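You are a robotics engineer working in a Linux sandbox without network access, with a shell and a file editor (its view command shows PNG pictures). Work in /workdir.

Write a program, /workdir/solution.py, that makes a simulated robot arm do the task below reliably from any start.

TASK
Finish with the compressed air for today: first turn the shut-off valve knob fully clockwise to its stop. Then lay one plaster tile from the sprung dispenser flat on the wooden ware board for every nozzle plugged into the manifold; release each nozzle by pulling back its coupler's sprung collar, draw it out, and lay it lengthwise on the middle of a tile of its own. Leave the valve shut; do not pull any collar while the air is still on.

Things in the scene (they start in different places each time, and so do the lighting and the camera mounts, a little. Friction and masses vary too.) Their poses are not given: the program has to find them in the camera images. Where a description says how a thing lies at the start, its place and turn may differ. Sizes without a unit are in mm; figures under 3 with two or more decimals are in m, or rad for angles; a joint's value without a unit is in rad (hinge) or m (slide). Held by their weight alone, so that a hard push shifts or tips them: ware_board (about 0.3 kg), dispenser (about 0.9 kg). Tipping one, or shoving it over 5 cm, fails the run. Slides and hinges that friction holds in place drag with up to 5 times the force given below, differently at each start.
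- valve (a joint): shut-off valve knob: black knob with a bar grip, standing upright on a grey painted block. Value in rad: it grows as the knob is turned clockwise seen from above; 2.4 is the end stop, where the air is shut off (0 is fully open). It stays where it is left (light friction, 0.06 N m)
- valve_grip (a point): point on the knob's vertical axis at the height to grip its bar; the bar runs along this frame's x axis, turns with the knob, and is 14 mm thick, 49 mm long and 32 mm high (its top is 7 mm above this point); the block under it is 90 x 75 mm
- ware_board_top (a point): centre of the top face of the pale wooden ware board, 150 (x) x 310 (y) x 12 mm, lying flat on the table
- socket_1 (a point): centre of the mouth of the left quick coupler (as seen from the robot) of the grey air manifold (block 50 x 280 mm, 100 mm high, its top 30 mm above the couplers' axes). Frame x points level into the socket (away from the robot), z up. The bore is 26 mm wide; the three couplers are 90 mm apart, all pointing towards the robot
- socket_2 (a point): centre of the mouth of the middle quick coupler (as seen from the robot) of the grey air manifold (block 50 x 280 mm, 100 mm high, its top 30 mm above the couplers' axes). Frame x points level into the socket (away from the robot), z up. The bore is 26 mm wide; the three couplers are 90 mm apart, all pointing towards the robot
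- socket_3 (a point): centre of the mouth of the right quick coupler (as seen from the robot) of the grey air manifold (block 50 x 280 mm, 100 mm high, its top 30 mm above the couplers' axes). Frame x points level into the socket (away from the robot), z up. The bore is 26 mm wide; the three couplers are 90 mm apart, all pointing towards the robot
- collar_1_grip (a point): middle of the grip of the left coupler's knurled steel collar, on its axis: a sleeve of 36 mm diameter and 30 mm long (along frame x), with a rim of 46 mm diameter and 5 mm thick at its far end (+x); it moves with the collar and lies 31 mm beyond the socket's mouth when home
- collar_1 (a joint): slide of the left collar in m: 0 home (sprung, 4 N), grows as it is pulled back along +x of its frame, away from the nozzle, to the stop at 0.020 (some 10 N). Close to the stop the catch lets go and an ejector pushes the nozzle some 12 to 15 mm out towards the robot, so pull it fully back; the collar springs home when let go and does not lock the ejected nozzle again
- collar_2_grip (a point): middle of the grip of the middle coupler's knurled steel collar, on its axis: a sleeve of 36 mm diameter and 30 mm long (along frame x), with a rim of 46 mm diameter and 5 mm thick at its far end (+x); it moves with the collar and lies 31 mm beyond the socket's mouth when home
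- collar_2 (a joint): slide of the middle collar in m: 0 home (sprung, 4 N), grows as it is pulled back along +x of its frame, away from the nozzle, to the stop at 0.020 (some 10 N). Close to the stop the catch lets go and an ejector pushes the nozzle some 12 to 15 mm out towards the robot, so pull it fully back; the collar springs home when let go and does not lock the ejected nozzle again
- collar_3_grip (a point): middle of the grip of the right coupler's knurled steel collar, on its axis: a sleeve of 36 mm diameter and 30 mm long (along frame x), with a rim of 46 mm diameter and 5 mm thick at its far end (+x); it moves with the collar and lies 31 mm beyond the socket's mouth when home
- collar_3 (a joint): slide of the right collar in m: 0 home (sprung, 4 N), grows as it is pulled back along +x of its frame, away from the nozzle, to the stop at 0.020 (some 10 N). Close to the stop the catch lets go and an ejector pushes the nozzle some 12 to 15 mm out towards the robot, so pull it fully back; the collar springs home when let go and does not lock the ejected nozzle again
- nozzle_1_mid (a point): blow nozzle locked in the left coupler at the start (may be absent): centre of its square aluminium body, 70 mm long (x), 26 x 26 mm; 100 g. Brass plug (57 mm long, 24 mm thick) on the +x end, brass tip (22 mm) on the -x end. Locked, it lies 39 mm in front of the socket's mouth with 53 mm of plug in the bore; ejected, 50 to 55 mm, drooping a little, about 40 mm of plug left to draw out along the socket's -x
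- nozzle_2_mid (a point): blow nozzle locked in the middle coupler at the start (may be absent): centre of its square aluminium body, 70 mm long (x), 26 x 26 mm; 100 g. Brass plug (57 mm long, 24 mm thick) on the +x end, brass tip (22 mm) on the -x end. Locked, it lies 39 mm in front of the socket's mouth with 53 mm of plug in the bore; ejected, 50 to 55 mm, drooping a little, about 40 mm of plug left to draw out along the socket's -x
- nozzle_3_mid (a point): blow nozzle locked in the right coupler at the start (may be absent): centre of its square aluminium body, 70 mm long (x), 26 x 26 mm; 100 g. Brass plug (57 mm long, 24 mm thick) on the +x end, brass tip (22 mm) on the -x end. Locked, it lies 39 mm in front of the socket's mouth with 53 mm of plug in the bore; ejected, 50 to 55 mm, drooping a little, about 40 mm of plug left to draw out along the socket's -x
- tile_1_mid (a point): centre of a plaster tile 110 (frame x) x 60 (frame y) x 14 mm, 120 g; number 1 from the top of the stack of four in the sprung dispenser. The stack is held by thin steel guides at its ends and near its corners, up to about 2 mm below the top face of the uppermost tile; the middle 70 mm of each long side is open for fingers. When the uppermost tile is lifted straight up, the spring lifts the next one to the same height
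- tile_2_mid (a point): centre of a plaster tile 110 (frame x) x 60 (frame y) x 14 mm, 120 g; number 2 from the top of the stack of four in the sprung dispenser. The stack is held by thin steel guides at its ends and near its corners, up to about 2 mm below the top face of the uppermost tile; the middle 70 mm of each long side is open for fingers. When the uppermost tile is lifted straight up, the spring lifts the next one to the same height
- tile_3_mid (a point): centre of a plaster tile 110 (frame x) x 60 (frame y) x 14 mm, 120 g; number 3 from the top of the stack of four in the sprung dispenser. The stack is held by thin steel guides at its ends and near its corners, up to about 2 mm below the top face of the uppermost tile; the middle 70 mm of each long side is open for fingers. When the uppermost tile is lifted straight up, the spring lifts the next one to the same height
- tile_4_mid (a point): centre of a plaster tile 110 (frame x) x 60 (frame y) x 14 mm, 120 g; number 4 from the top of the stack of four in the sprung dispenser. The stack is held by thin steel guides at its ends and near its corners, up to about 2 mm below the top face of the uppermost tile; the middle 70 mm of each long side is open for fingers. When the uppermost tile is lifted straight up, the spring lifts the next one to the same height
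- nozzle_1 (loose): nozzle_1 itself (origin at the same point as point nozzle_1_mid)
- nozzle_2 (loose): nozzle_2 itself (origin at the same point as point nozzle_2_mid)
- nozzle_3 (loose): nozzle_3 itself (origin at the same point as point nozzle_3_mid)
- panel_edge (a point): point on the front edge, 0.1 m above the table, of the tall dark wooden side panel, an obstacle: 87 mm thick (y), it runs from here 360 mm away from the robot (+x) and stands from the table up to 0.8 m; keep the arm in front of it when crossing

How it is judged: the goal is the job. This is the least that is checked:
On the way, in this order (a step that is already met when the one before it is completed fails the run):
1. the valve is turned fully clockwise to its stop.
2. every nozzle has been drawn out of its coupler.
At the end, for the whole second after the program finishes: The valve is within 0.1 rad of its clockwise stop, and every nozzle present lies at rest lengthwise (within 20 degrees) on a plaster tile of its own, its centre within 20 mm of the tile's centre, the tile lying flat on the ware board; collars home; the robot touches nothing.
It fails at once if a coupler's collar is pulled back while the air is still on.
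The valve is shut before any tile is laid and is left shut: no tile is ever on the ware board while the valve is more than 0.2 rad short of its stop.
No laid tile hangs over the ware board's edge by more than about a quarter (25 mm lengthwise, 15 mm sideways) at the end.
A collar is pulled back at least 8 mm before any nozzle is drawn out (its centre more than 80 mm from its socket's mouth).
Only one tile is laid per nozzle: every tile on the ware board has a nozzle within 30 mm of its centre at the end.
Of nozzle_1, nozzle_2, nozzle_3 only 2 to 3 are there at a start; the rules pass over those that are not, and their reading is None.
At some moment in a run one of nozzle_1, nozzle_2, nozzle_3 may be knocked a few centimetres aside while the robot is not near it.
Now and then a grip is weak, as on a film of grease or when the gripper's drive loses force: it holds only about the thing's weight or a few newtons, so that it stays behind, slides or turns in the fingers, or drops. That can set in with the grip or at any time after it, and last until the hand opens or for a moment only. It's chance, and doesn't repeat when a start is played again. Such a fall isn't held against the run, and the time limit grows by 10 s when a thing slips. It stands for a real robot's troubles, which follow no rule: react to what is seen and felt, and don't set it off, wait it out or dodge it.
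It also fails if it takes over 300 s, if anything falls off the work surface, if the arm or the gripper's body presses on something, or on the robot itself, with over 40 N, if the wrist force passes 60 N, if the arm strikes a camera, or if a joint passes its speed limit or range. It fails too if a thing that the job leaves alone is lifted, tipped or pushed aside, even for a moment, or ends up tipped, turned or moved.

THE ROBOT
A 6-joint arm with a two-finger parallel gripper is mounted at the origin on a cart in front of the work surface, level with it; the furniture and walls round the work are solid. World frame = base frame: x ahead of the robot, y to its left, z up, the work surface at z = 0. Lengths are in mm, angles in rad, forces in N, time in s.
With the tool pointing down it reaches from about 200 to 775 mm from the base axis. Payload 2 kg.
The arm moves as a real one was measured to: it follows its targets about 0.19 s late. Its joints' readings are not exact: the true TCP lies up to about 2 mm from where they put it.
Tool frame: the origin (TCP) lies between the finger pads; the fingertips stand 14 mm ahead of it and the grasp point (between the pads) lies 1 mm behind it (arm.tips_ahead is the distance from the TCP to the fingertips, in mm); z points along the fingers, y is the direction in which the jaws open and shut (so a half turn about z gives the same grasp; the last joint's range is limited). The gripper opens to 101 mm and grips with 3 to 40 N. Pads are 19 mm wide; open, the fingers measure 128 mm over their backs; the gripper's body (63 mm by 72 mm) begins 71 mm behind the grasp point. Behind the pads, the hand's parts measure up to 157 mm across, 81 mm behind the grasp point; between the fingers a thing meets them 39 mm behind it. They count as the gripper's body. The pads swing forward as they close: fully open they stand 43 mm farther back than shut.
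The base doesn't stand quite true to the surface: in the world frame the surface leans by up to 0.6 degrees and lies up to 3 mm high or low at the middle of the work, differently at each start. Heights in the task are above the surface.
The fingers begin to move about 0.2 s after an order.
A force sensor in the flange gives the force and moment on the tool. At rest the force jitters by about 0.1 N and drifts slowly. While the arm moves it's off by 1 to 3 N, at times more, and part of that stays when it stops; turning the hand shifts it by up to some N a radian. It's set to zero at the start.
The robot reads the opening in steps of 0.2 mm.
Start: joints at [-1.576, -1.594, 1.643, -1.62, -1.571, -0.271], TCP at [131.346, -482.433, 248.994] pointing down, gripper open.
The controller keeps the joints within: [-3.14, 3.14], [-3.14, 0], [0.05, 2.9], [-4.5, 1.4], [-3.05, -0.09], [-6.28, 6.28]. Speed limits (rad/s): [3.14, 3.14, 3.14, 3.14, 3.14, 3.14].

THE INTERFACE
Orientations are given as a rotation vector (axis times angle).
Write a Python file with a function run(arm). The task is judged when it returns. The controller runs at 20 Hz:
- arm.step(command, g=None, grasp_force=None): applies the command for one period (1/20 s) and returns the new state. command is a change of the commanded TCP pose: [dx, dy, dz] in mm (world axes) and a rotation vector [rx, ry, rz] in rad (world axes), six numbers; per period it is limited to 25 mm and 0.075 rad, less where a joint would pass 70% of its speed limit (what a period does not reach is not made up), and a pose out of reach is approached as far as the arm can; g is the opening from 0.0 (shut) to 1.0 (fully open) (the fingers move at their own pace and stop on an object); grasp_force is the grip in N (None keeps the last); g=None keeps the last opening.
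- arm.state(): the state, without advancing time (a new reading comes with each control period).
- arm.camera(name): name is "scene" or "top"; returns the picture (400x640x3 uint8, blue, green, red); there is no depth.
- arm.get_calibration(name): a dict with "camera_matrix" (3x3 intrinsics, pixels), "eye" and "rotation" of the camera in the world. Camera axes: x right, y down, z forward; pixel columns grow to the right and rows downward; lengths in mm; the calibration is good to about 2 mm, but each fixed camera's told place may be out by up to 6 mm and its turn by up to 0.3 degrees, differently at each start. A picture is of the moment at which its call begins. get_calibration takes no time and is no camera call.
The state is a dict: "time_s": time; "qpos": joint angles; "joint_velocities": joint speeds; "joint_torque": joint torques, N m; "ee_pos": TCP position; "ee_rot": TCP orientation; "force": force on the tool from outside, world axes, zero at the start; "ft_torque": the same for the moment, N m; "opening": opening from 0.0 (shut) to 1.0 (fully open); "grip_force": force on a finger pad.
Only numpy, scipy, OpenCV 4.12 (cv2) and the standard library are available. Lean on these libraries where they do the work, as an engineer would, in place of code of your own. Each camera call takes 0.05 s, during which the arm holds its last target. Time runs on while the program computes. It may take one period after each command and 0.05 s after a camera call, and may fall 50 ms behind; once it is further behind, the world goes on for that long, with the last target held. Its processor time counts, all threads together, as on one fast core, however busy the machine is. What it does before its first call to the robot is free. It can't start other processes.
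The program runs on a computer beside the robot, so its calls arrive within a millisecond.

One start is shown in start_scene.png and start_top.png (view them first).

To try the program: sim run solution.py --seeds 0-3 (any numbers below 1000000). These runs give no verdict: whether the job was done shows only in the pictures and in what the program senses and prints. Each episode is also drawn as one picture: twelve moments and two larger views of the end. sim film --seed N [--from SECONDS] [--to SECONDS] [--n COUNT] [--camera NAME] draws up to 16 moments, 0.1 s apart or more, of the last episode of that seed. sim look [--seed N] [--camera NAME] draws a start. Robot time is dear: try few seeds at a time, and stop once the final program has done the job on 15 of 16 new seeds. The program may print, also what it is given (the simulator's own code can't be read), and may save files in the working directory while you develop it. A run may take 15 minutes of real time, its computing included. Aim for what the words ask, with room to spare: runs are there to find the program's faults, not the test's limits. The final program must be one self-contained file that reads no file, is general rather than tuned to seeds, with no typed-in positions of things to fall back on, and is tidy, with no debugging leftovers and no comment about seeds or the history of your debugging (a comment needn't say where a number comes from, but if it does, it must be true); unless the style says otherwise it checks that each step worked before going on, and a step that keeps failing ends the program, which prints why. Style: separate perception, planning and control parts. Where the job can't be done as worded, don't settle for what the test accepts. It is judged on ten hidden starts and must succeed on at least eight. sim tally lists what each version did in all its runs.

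View /workdir/start_scene.png

View /workdir/start_top.png

```bash
cd /workdir; ls -la; sim --help; nproc; python3 --version
```

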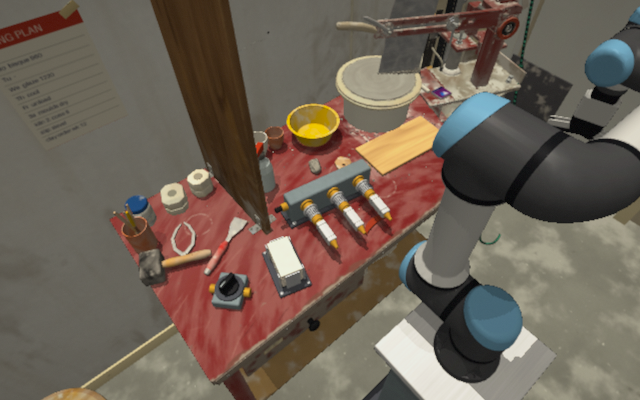

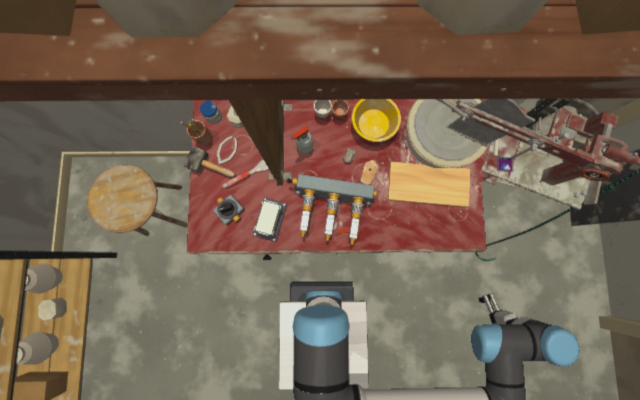

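```text
total 680
drwxr-xr-x  3 agent agent   4096 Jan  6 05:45 .
drwxr-xr-x 23 root  root    4096 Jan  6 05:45 ..
drwxr-xr-x  2 agent agent   4096 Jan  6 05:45 pics
-rw-r--r--  1 agent agent 344933 Jan  1  1970 start_scene.png
-rw-r--r--  1 agent agent 332435 Jan  1  1970 start_top.png
usage: sim [-h] {run,look,film,tally} ...

positional arguments:
  {run,look,film,tally}

options:
  -h, --help            show this help message and exit
4
Python 3.13.15
```

```bash
cd /workdir; sim run --help; sim look --help; sim film --help; sim tally; ls pics; python3 -c "import cv2,scipy,numpy;print(cv2.__version__,scipy.__version__,numpy.__version__)"; pip list 2>/dev/null
```

```bash
cd /workdir; python3 -c "
import cv2
a=cv2.imread('start_top.png')[130:270,180:500]; cv2.imwrite('/tmp/a.png',cv2.resize(a,None,fx=5,fy=5,interpolation=cv2.INTER_CUBIC))
a=cv2.imread('start_scene.png')[100:330,180:460]; cv2.imwrite('/tmp/b.png',cv2.resize(a,None,fx=5,fy=5,interpolation=cv2.INTER_CUBIC))"
```

View /tmp/a.png

View /tmp/b.png

```text
usage: sim run [-h] [--seeds SEEDS] [--film] program

positional arguments:
  program

options:
  -h, --help     show this help message and exit
  --seeds SEEDS
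  --film
usage: sim look [-h] [--seed SEED] [--camera CAMERA]

options:
  -h, --help       show this help message and exit
  --seed SEED
  --camera CAMERA
usage: sim film [-h] [--seed SEED] [--from START] [--to STOP] [--n N]
                [--camera CAMERA]

options:
  -h, --help       show this help message and exit
  --seed SEED
  --from START
  --to STOP
  --n N
  --camera CAMERA
no runs yet
4.12.0 1.16.1 2.3.5
```

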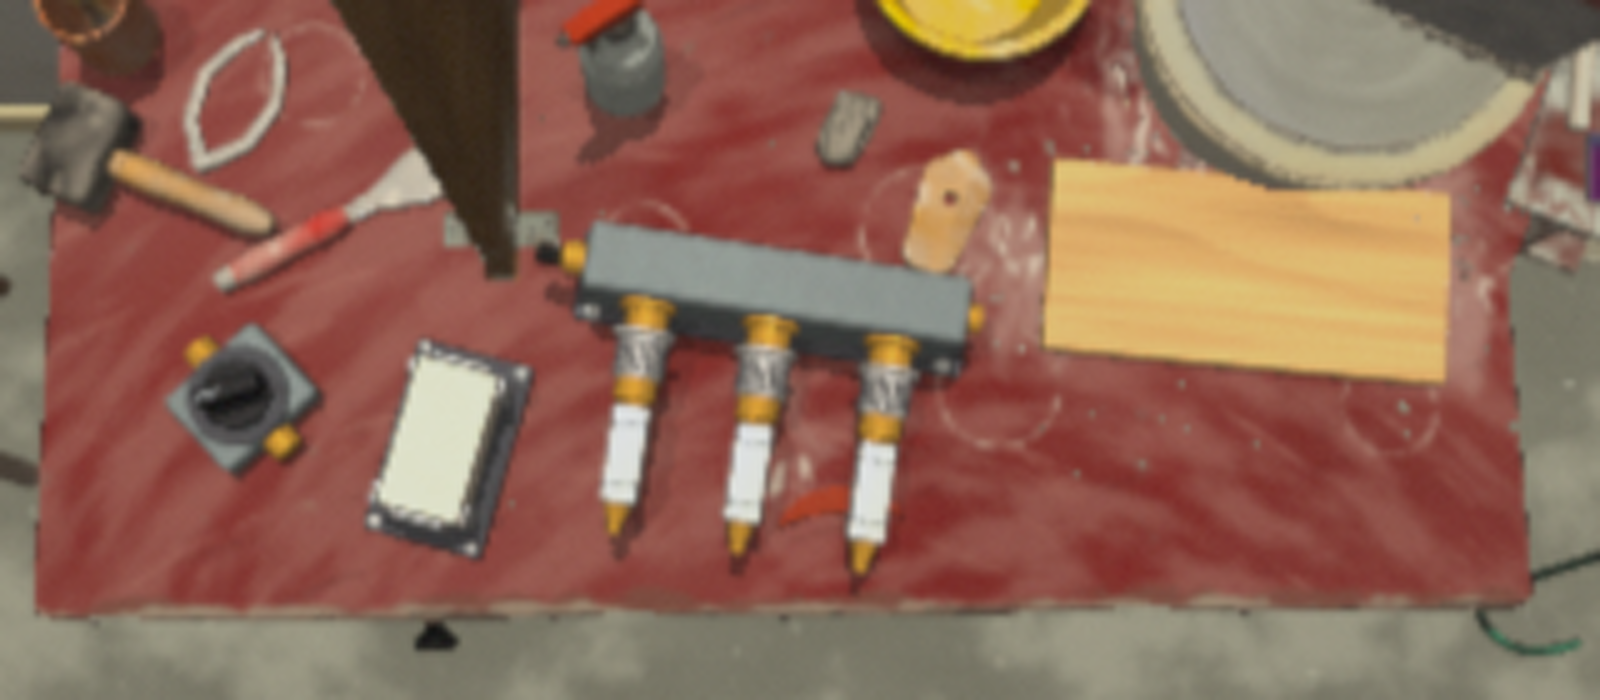

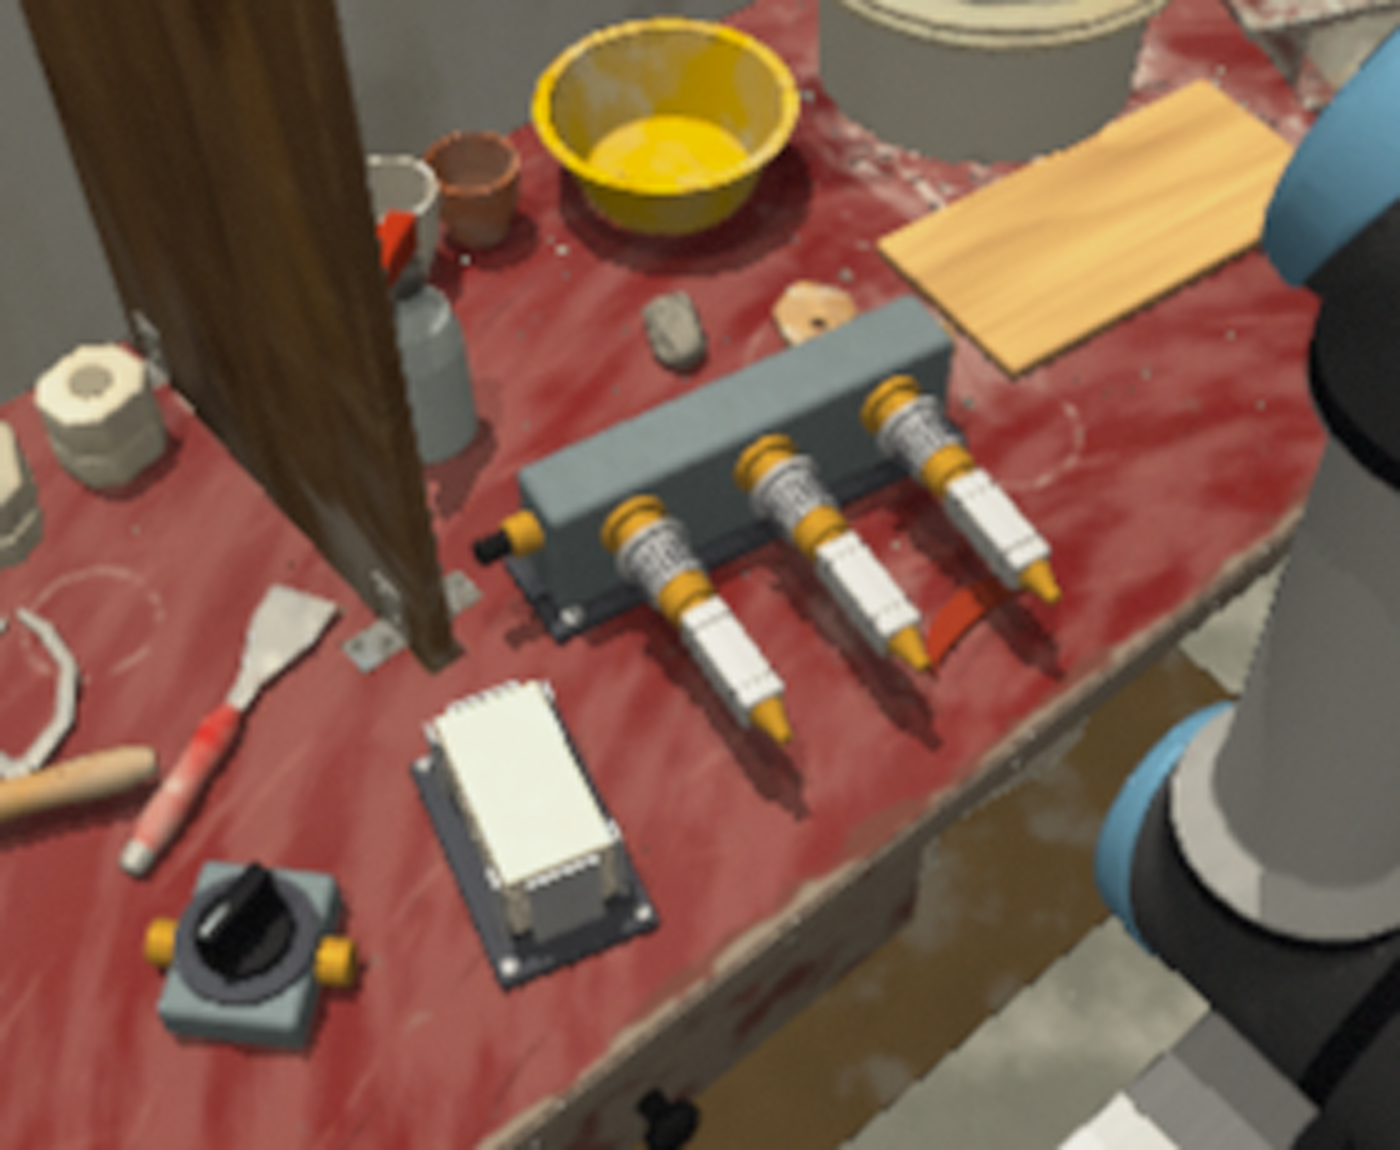

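```bash
cd /workdir; mkdir -p dev data; cat > dev/grab.py <<'E'
import numpy as np, pickle, time, os
def run(arm):
    d={'state':arm.state()}
    for n in ('top','scene'):
        d[n]=[arm.camera(n) for _ in range(3)]; d[n+'_cal']=arm.get_calibration(n)
    k=len(os.listdir('/workdir/data'))
    print(k,d['state'],d['top_cal'],d['scene_cal'],[a for a in dir(arm) if not a.startswith('_')],arm.tips_ahead)
    pickle.dump(d,open('/workdir/data/s_%d.pkl'%time.time_ns(),'wb'))
E
time sim run dev/grab.py --seeds 0-1; ls data pics; sim look --seed 2; ls pics
```

```text
seed 0: ran (1.6 s)
  peaks (forces smoothed over 0.04 s; joint_speed as a share of its limit): {'wrist_N': 0.03, 'joint_speed': 0.0}
  printed:
    1 {'time_s': 0.0, 'qpos': array([-1.576332, -1.593912,  1.643448, -1.620288, -1.5708  , -0.271368]), 'joint_velocities': array([ 0.00101985, -0.00090475, -0.00286602, -0.00094913, -0.00231843,
            0.00022181]), 'joint_torque': array([-3.05356733e-02, -2.10729951e+01, -2.25163956e+01, -2.47660547e+00,
           -7.02372565e-03,  2.53810194e-02]), 'ee_pos': array([ 131.33035445, -482.41609162,  248.97485508]), 'ee_rot': array([-2.49621807e+00,  1.90743058e+00,  4.65721193e-05]), 'force': array([0., 0., 0.]), 'ft_torque': array([-2.90738064e-05, -4.09077744e-04,  2.47455382e-04]), 'grip_force': 0.0, 'opening': 1.0008829365079364} {'camera_matrix': array([[370.27509405,   0.        , 322.31839964],
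           [  0.        , 370.27509405, 194.81041046],
           [  0.        ,   0.        ,   1.        ]]), 'eye': array([ 330.93282742,    7.16674811, 1395.54060377]), 'rotation': array([-2.14532678,  2.14024553, -0.15510921])} {'camera_matrix': array([[400.46879818,   0.        , 320.10663561],
           [  0.        , 400.46879818, 196.99057221],
           [  0.        ,   0.        ,   1.        ]]), 'eye': array([-19.41838568, 444.86049387, 979.15590914]), 'rotation': array([-1.06661478,  2.52191241, -0.85163469])} ['IKError', 'camera', 'get_calibration', 'state', 'step', 'tips_ahead'] 14.0
seed 1: ran (1.6 s)
  peaks (forces smoothed over 0.04 s; joint_speed as a share of its limit): {'wrist_N': 0.02, 'joint_speed': 0.0}
  printed:
    0 {'time_s': 0.0, 'qpos': array([-1.576296, -1.593888,  1.6434  , -1.620324, -1.570788, -0.271284]), 'joint_velocities': array([-0.00051652,  0.00039695, -0.00201414,  0.00011382,  0.00285595,
            0.00213801]), 'joint_torque': array([  0.25772669, -21.41375775, -22.46703732,  -2.45619149,
             0.07688653,   0.05891172]), 'ee_pos': array([ 131.35139118, -482.44121696,  248.99048692]), 'ee_rot': array([ 2.49619269e+00, -1.90750608e+00,  2.52767203e-05]), 'force': array([0., 0., 0.]), 'ft_torque': array([0.00474144, 0.00316078, 0.00178663]), 'grip_force': 0.0, 'opening': 1.0008829365079364} {'camera_matrix': array([[370.27509405,   0.        , 322.31839964],
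           [  0.        , 370.27509405, 194.81041046],
           [  0.        ,   0.        ,   1.        ]]), 'eye': array([ 341.96799036,    5.0040365 , 1389.61313228]), 'rotation': array([-2.14426509,  2.18506654, -0.13175886])} {'camera_matrix': array([[400.46879818,   0.        , 320.10663561],
           [  0.        , 400.46879818, 196.99057221],
           [  0.        ,   0.        ,   1.        ]]), 'eye': array([  4.68593296, 469.22384111, 980.41140906]), 'rotation': array([-1.14670824,  2.48600659, -0.85785263])} ['IKError', 'camera', 'get_calibration', 'state', 'step', 'tips_ahead'] 14.0
2 run
data:
s_1799214363522041349.pkl
s_1799214363776957850.pkl

pics:
picture: /workdir/pics/look_1.png
look_1.png

real	0m10.833s
user	0m0.030s
sys	0m0.000s
```

```bash
cd /workdir; rm data/*; sed -i '/print(k/d' dev/grab.py; sed -i "s|    pickle.dump(d,open.*|    nm='/workdir/data/s_%d.pkl'%time.time_ns(); print(nm); pickle.dump(d,open(nm,'wb'))|" dev/grab.py; sim run dev/grab.py --seeds 0-23 > /tmp/o.txt; python3 - <<'E'
import re,os
t=open('/tmp/o.txt').read()
for s,f in re.findall(r'seed (\d+):.*?(/workdir/data/s_\d+.pkl)',t,re.S):
    os.rename(f,'/workdir/data/seed%s.pkl'%s)
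E
ls data; python3 - <<'E'
import pickle,cv2,numpy as np
T=[];S=[]
for i in range(24):
    d=pickle.load(open(f'/workdir/data/seed{i}.pkl','rb'))
    a=cv2.resize(d['top'][0][110:280,170:510],None,fx=1.5,fy=1.5,interpolation=cv2.INTER_CUBIC);cv2.putText(a,str(i),(5,20),0,.7,(0,255,0),2);T.append(a)
    a=cv2.resize(d['scene'][0][90:340,150:490],None,fx=1.5,fy=1.5,interpolation=cv2.INTER_CUBIC);cv2.putText(a,str(i),(5,20),0,.7,(0,255,0),2);S.append(a)
    print(i,np.std(d['top'][0].astype(float)-d['top'][1]),d['top_cal']['eye'].round(),d['scene_cal']['eye'].round())
cv2.imwrite('/tmp/T.png',np.vstack([np.hstack(T[i:i+4]) for i in range(0,24,4)]))
cv2.imwrite('/tmp/S.png',np.vstack([np.hstack(S[i:i+4]) for i in range(0,16,4)]))
E
```

View /tmp/T.png

View /tmp/S.png

```text
seed0.pkl
seed1.pkl
seed10.pkl
seed11.pkl
seed12.pkl
seed13.pkl
seed14.pkl
seed15.pkl
seed16.pkl
seed17.pkl
seed18.pkl
seed19.pkl
seed2.pkl
seed20.pkl
seed21.pkl
seed22.pkl
seed23.pkl
seed3.pkl
seed4.pkl
seed5.pkl
seed6.pkl
seed7.pkl
seed8.pkl
seed9.pkl
0 1.1359601833189126 [ 331.    7. 1396.] [-19. 445. 979.]
1 1.187981126388465 [ 342.    5. 1390.] [  5. 469. 980.]
2 1.1724810940098263 [ 314.  -13. 1416.] [-26. 443. 984.]
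3 1.1474026214495783 [ 318.   -8. 1408.] [-24. 459. 980.]
4 1.1551598237109757 [ 341.    5. 1389.] [  -2.  474. 1003.]
5 1.1994376270550609 [ 307.  -10. 1414.] [-13. 470. 978.]
6 1.1991939400079894 [ 325.  -19. 1420.] [   5.  476. 1006.]
7 1.2471445683539373 [ 325.    2. 1386.] [-38. 449. 973.]
8 1.1721174636834857 [ 311.   10. 1407.] [-31. 471. 995.]
9 1.1794422456814773 [ 314.    3. 1413.] [-16. 486. 976.]
10 1.1180701227362266 [ 329.   -6. 1421.] [-26. 468. 980.]
11 1.1797565244678534 [ 303.    6. 1383.] [-36. 477. 988.]
12 1.1678746489753946 [ 302.    2. 1418.] [-10. 470. 985.]
13 1.1273838984216076 [ 339.  -15. 1396.] [ -9. 466. 981.]
14 1.1412213551078068 [ 300.    4. 1385.] [-18. 469. 968.]
15 1.1392639177276016 [ 308.  -24. 1383.] [-40. 456. 971.]
16 1.171615233141907 [ 307.    4. 1420.] [-21. 449. 993.]
17 1.221749478577616 [ 325.   -0. 1385.] [-14. 449. 982.]
18 1.179760473632883 [ 290.  -12. 1411.] [-21. 461. 992.]
19 1.1782192024457827 [ 304.  -14. 1413.] [-21. 440. 989.]
20 1.1700059908482559 [ 329.   18. 1412.] [-36. 464. 967.]
21 1.1753970080145622 [ 342.   -2. 1426.] [ -14.  466. 1014.]
22 1.1514409892140303 [ 3.390e+02 -1.000e+00  1.421e+03] [-35. 478. 982.]
23 1.2238923774332051 [ 309.   11. 1418.] [-27. 450. 978.]
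```

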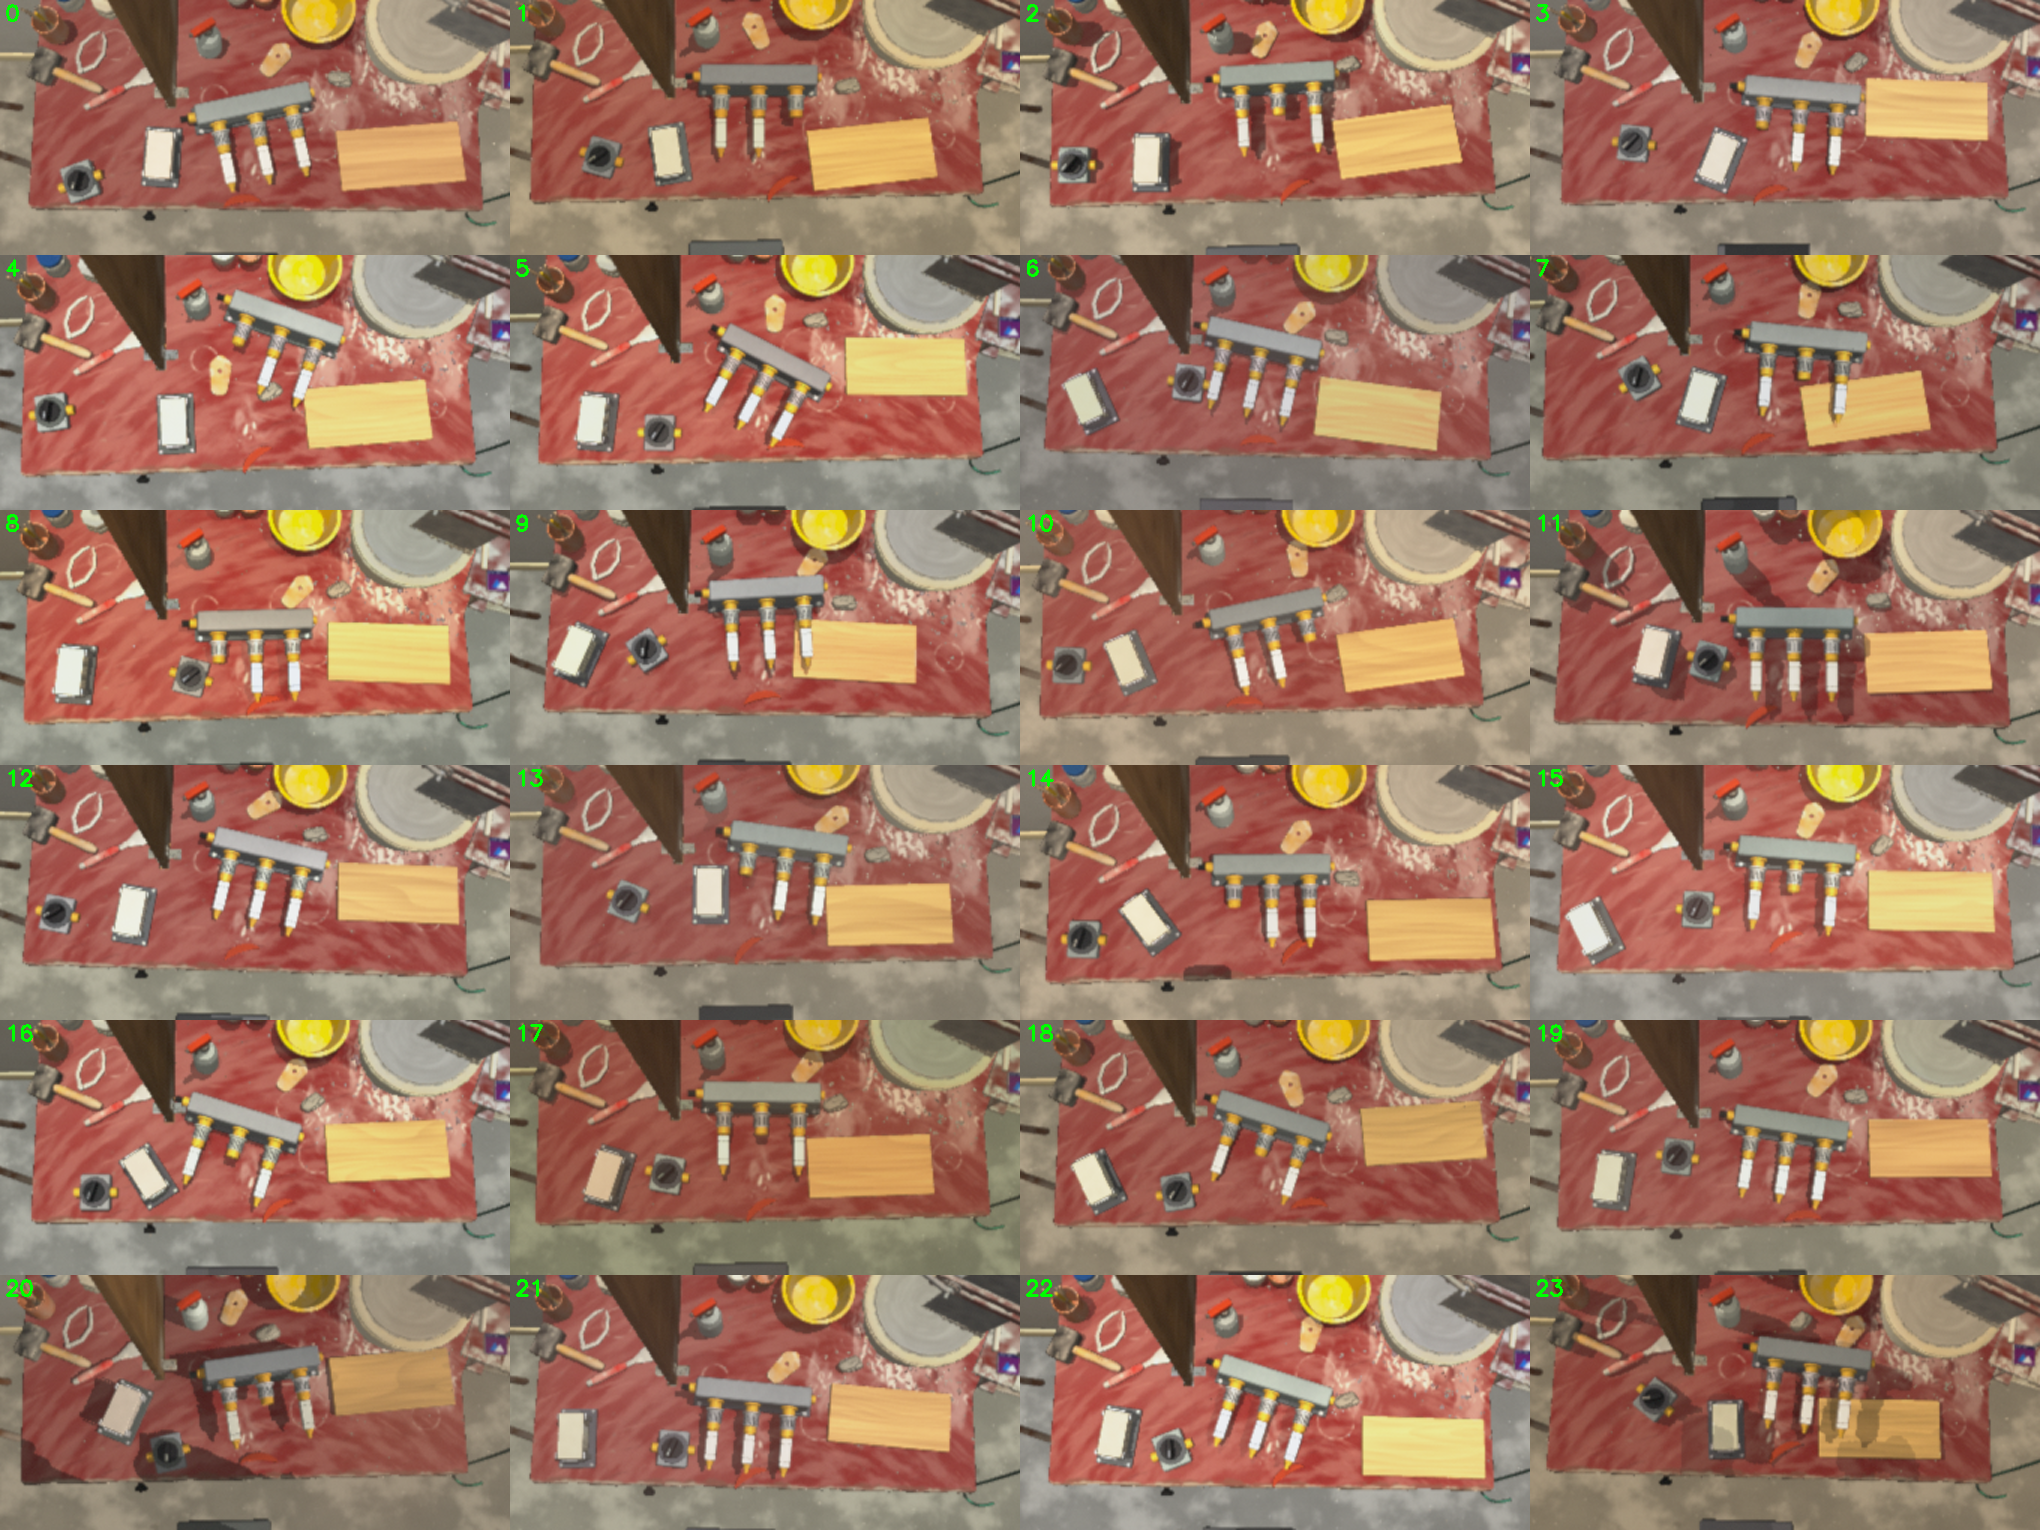

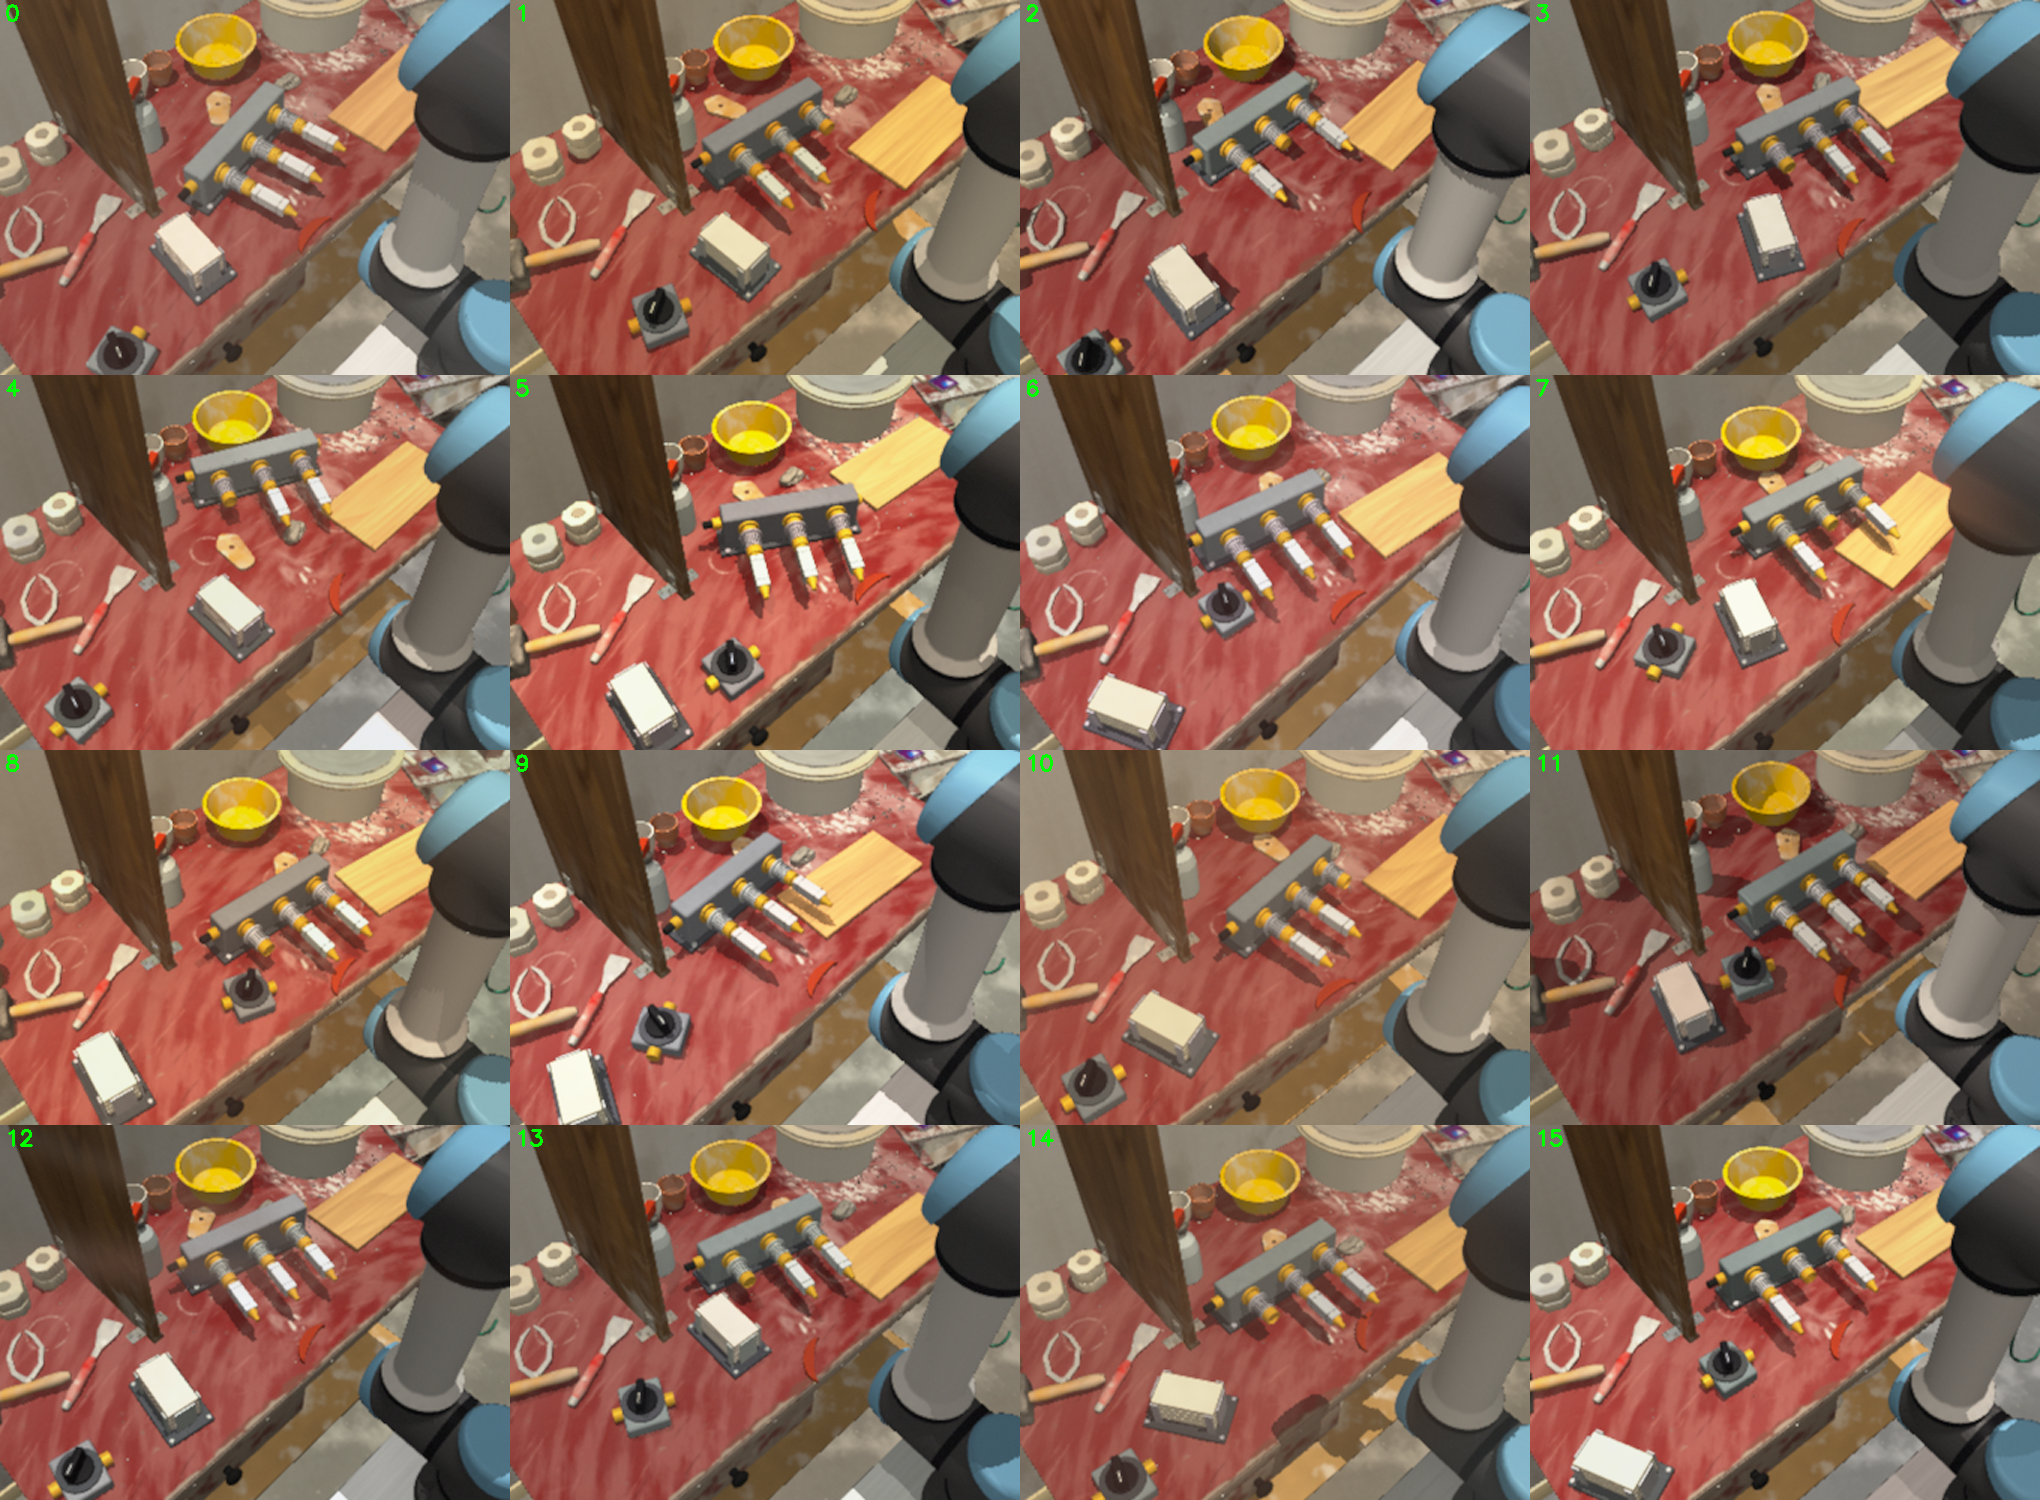

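```bash
cd /workdir; cat > dev/lib.py <<'E'
import pickle,cv2,numpy as np
from scipy.spatial.transform import Rotation as Rot
class Cam:
    def __init__(s,c): s.K=c['camera_matrix']; s.e=np.array(c['eye'],float); s.R=Rot.from_rotvec(c['rotation']).as_matrix()
    def proj(s,P):
        q=(np.asarray(P,float)-s.e)@s.R; return q[...,:2]/q[...,2:]*s.K[0,0]+s.K[:2,2]
    def back(s,uv,z):
        uv=np.asarray(uv,float); d=np.concatenate([(uv-s.K[:2,2])/s.K[0,0],np.ones(uv.shape[:-1]+(1,))],-1)@s.R.T
        return s.e+d*((z-s.e[2])/d[...,2:])
def load(i):
    d=pickle.load(open(f'/workdir/data/seed{i}.pkl','rb'))
    return {n:(np.mean(d[n],0).astype(np.float32),Cam(d[n+'_cal'])) for n in('top','scene')}
def ortho(im,cam,c,z,hx,hy,res):
    xs=c[0]+np.arange(hx,-hx,-res); ys=c[1]+np.arange(hy,-hy,-res)
    X,Y=np.meshgrid(xs,ys,indexing='ij'); uv=cam.proj(np.stack([X,Y,np.full_like(X,z)],-1)).astype(np.float32)
    return cv2.remap(im,uv[...,0],uv[...,1],cv2.INTER_CUBIC)
E
cd dev; python3 - <<'E'
from lib import *
V={0:(80,180),1:(601,157),2:(1075,164),3:(1633,143),4:(51,411),5:(659,432),6:(1188,383),7:(1638,378),8:(190,676),9:(647,650),10:(1068,665),11:(1709,661),14:(1083,939),15:(1697,909),20:(166,1451),23:(1654,1398)}
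out=[]
for i,(u,v) in V.items():
    d=load(i); uv=np.array([(u%510)/1.5+170,(v%255)/1.5+110]); c=d['top'][1].back(uv,45); print(i,c.round())
    row=[]
    for n in d:
        im,cam=d[n]; p=cam.proj(c); a=cv2.getRectSubPix(im,(42,42),tuple(np.round(p)+.5)); a=255*(a/255)**.6
        row.append(cv2.resize(a,None,fx=6,fy=6,interpolation=cv2.INTER_CUBIC))
    out.append(np.hstack(row))
cv2.imwrite('/tmp/a.png',np.vstack([np.hstack(out[i:i+4]) for i in range(0,16,4)]))
d=load(12)
cv2.imwrite('/tmp/b.png',np.vstack([ortho(*d[n],(550,0),0,300,650,.8) for n in d]))
E
```

View /tmp/a.png

View /tmp/b.png

```text
0 [402. 372.  45.]
1 [432. 329.  45.]
2 [437. 433.  45.]
3 [476. 310.  45.]
4 [479. 422.  45.]
5 [402. 195.  45.]
6 [504. 141.  45.]
7 [523. 269.  45.]
8 [432.  86.  45.]
9 [490. 244.  45.]
10 [459. 428.  45.]
11 [472. 122.  45.]
14 [428. 408.  45.]
15 [478. 158.  45.]
20 [398. 133.  45.]
23 [517. 236.  45.]
[ WARN:0@0.638] global loadsave.cpp:1063 imwrite_ Unsupported depth image for selected encoder is fallbacked to CV_8U.
```

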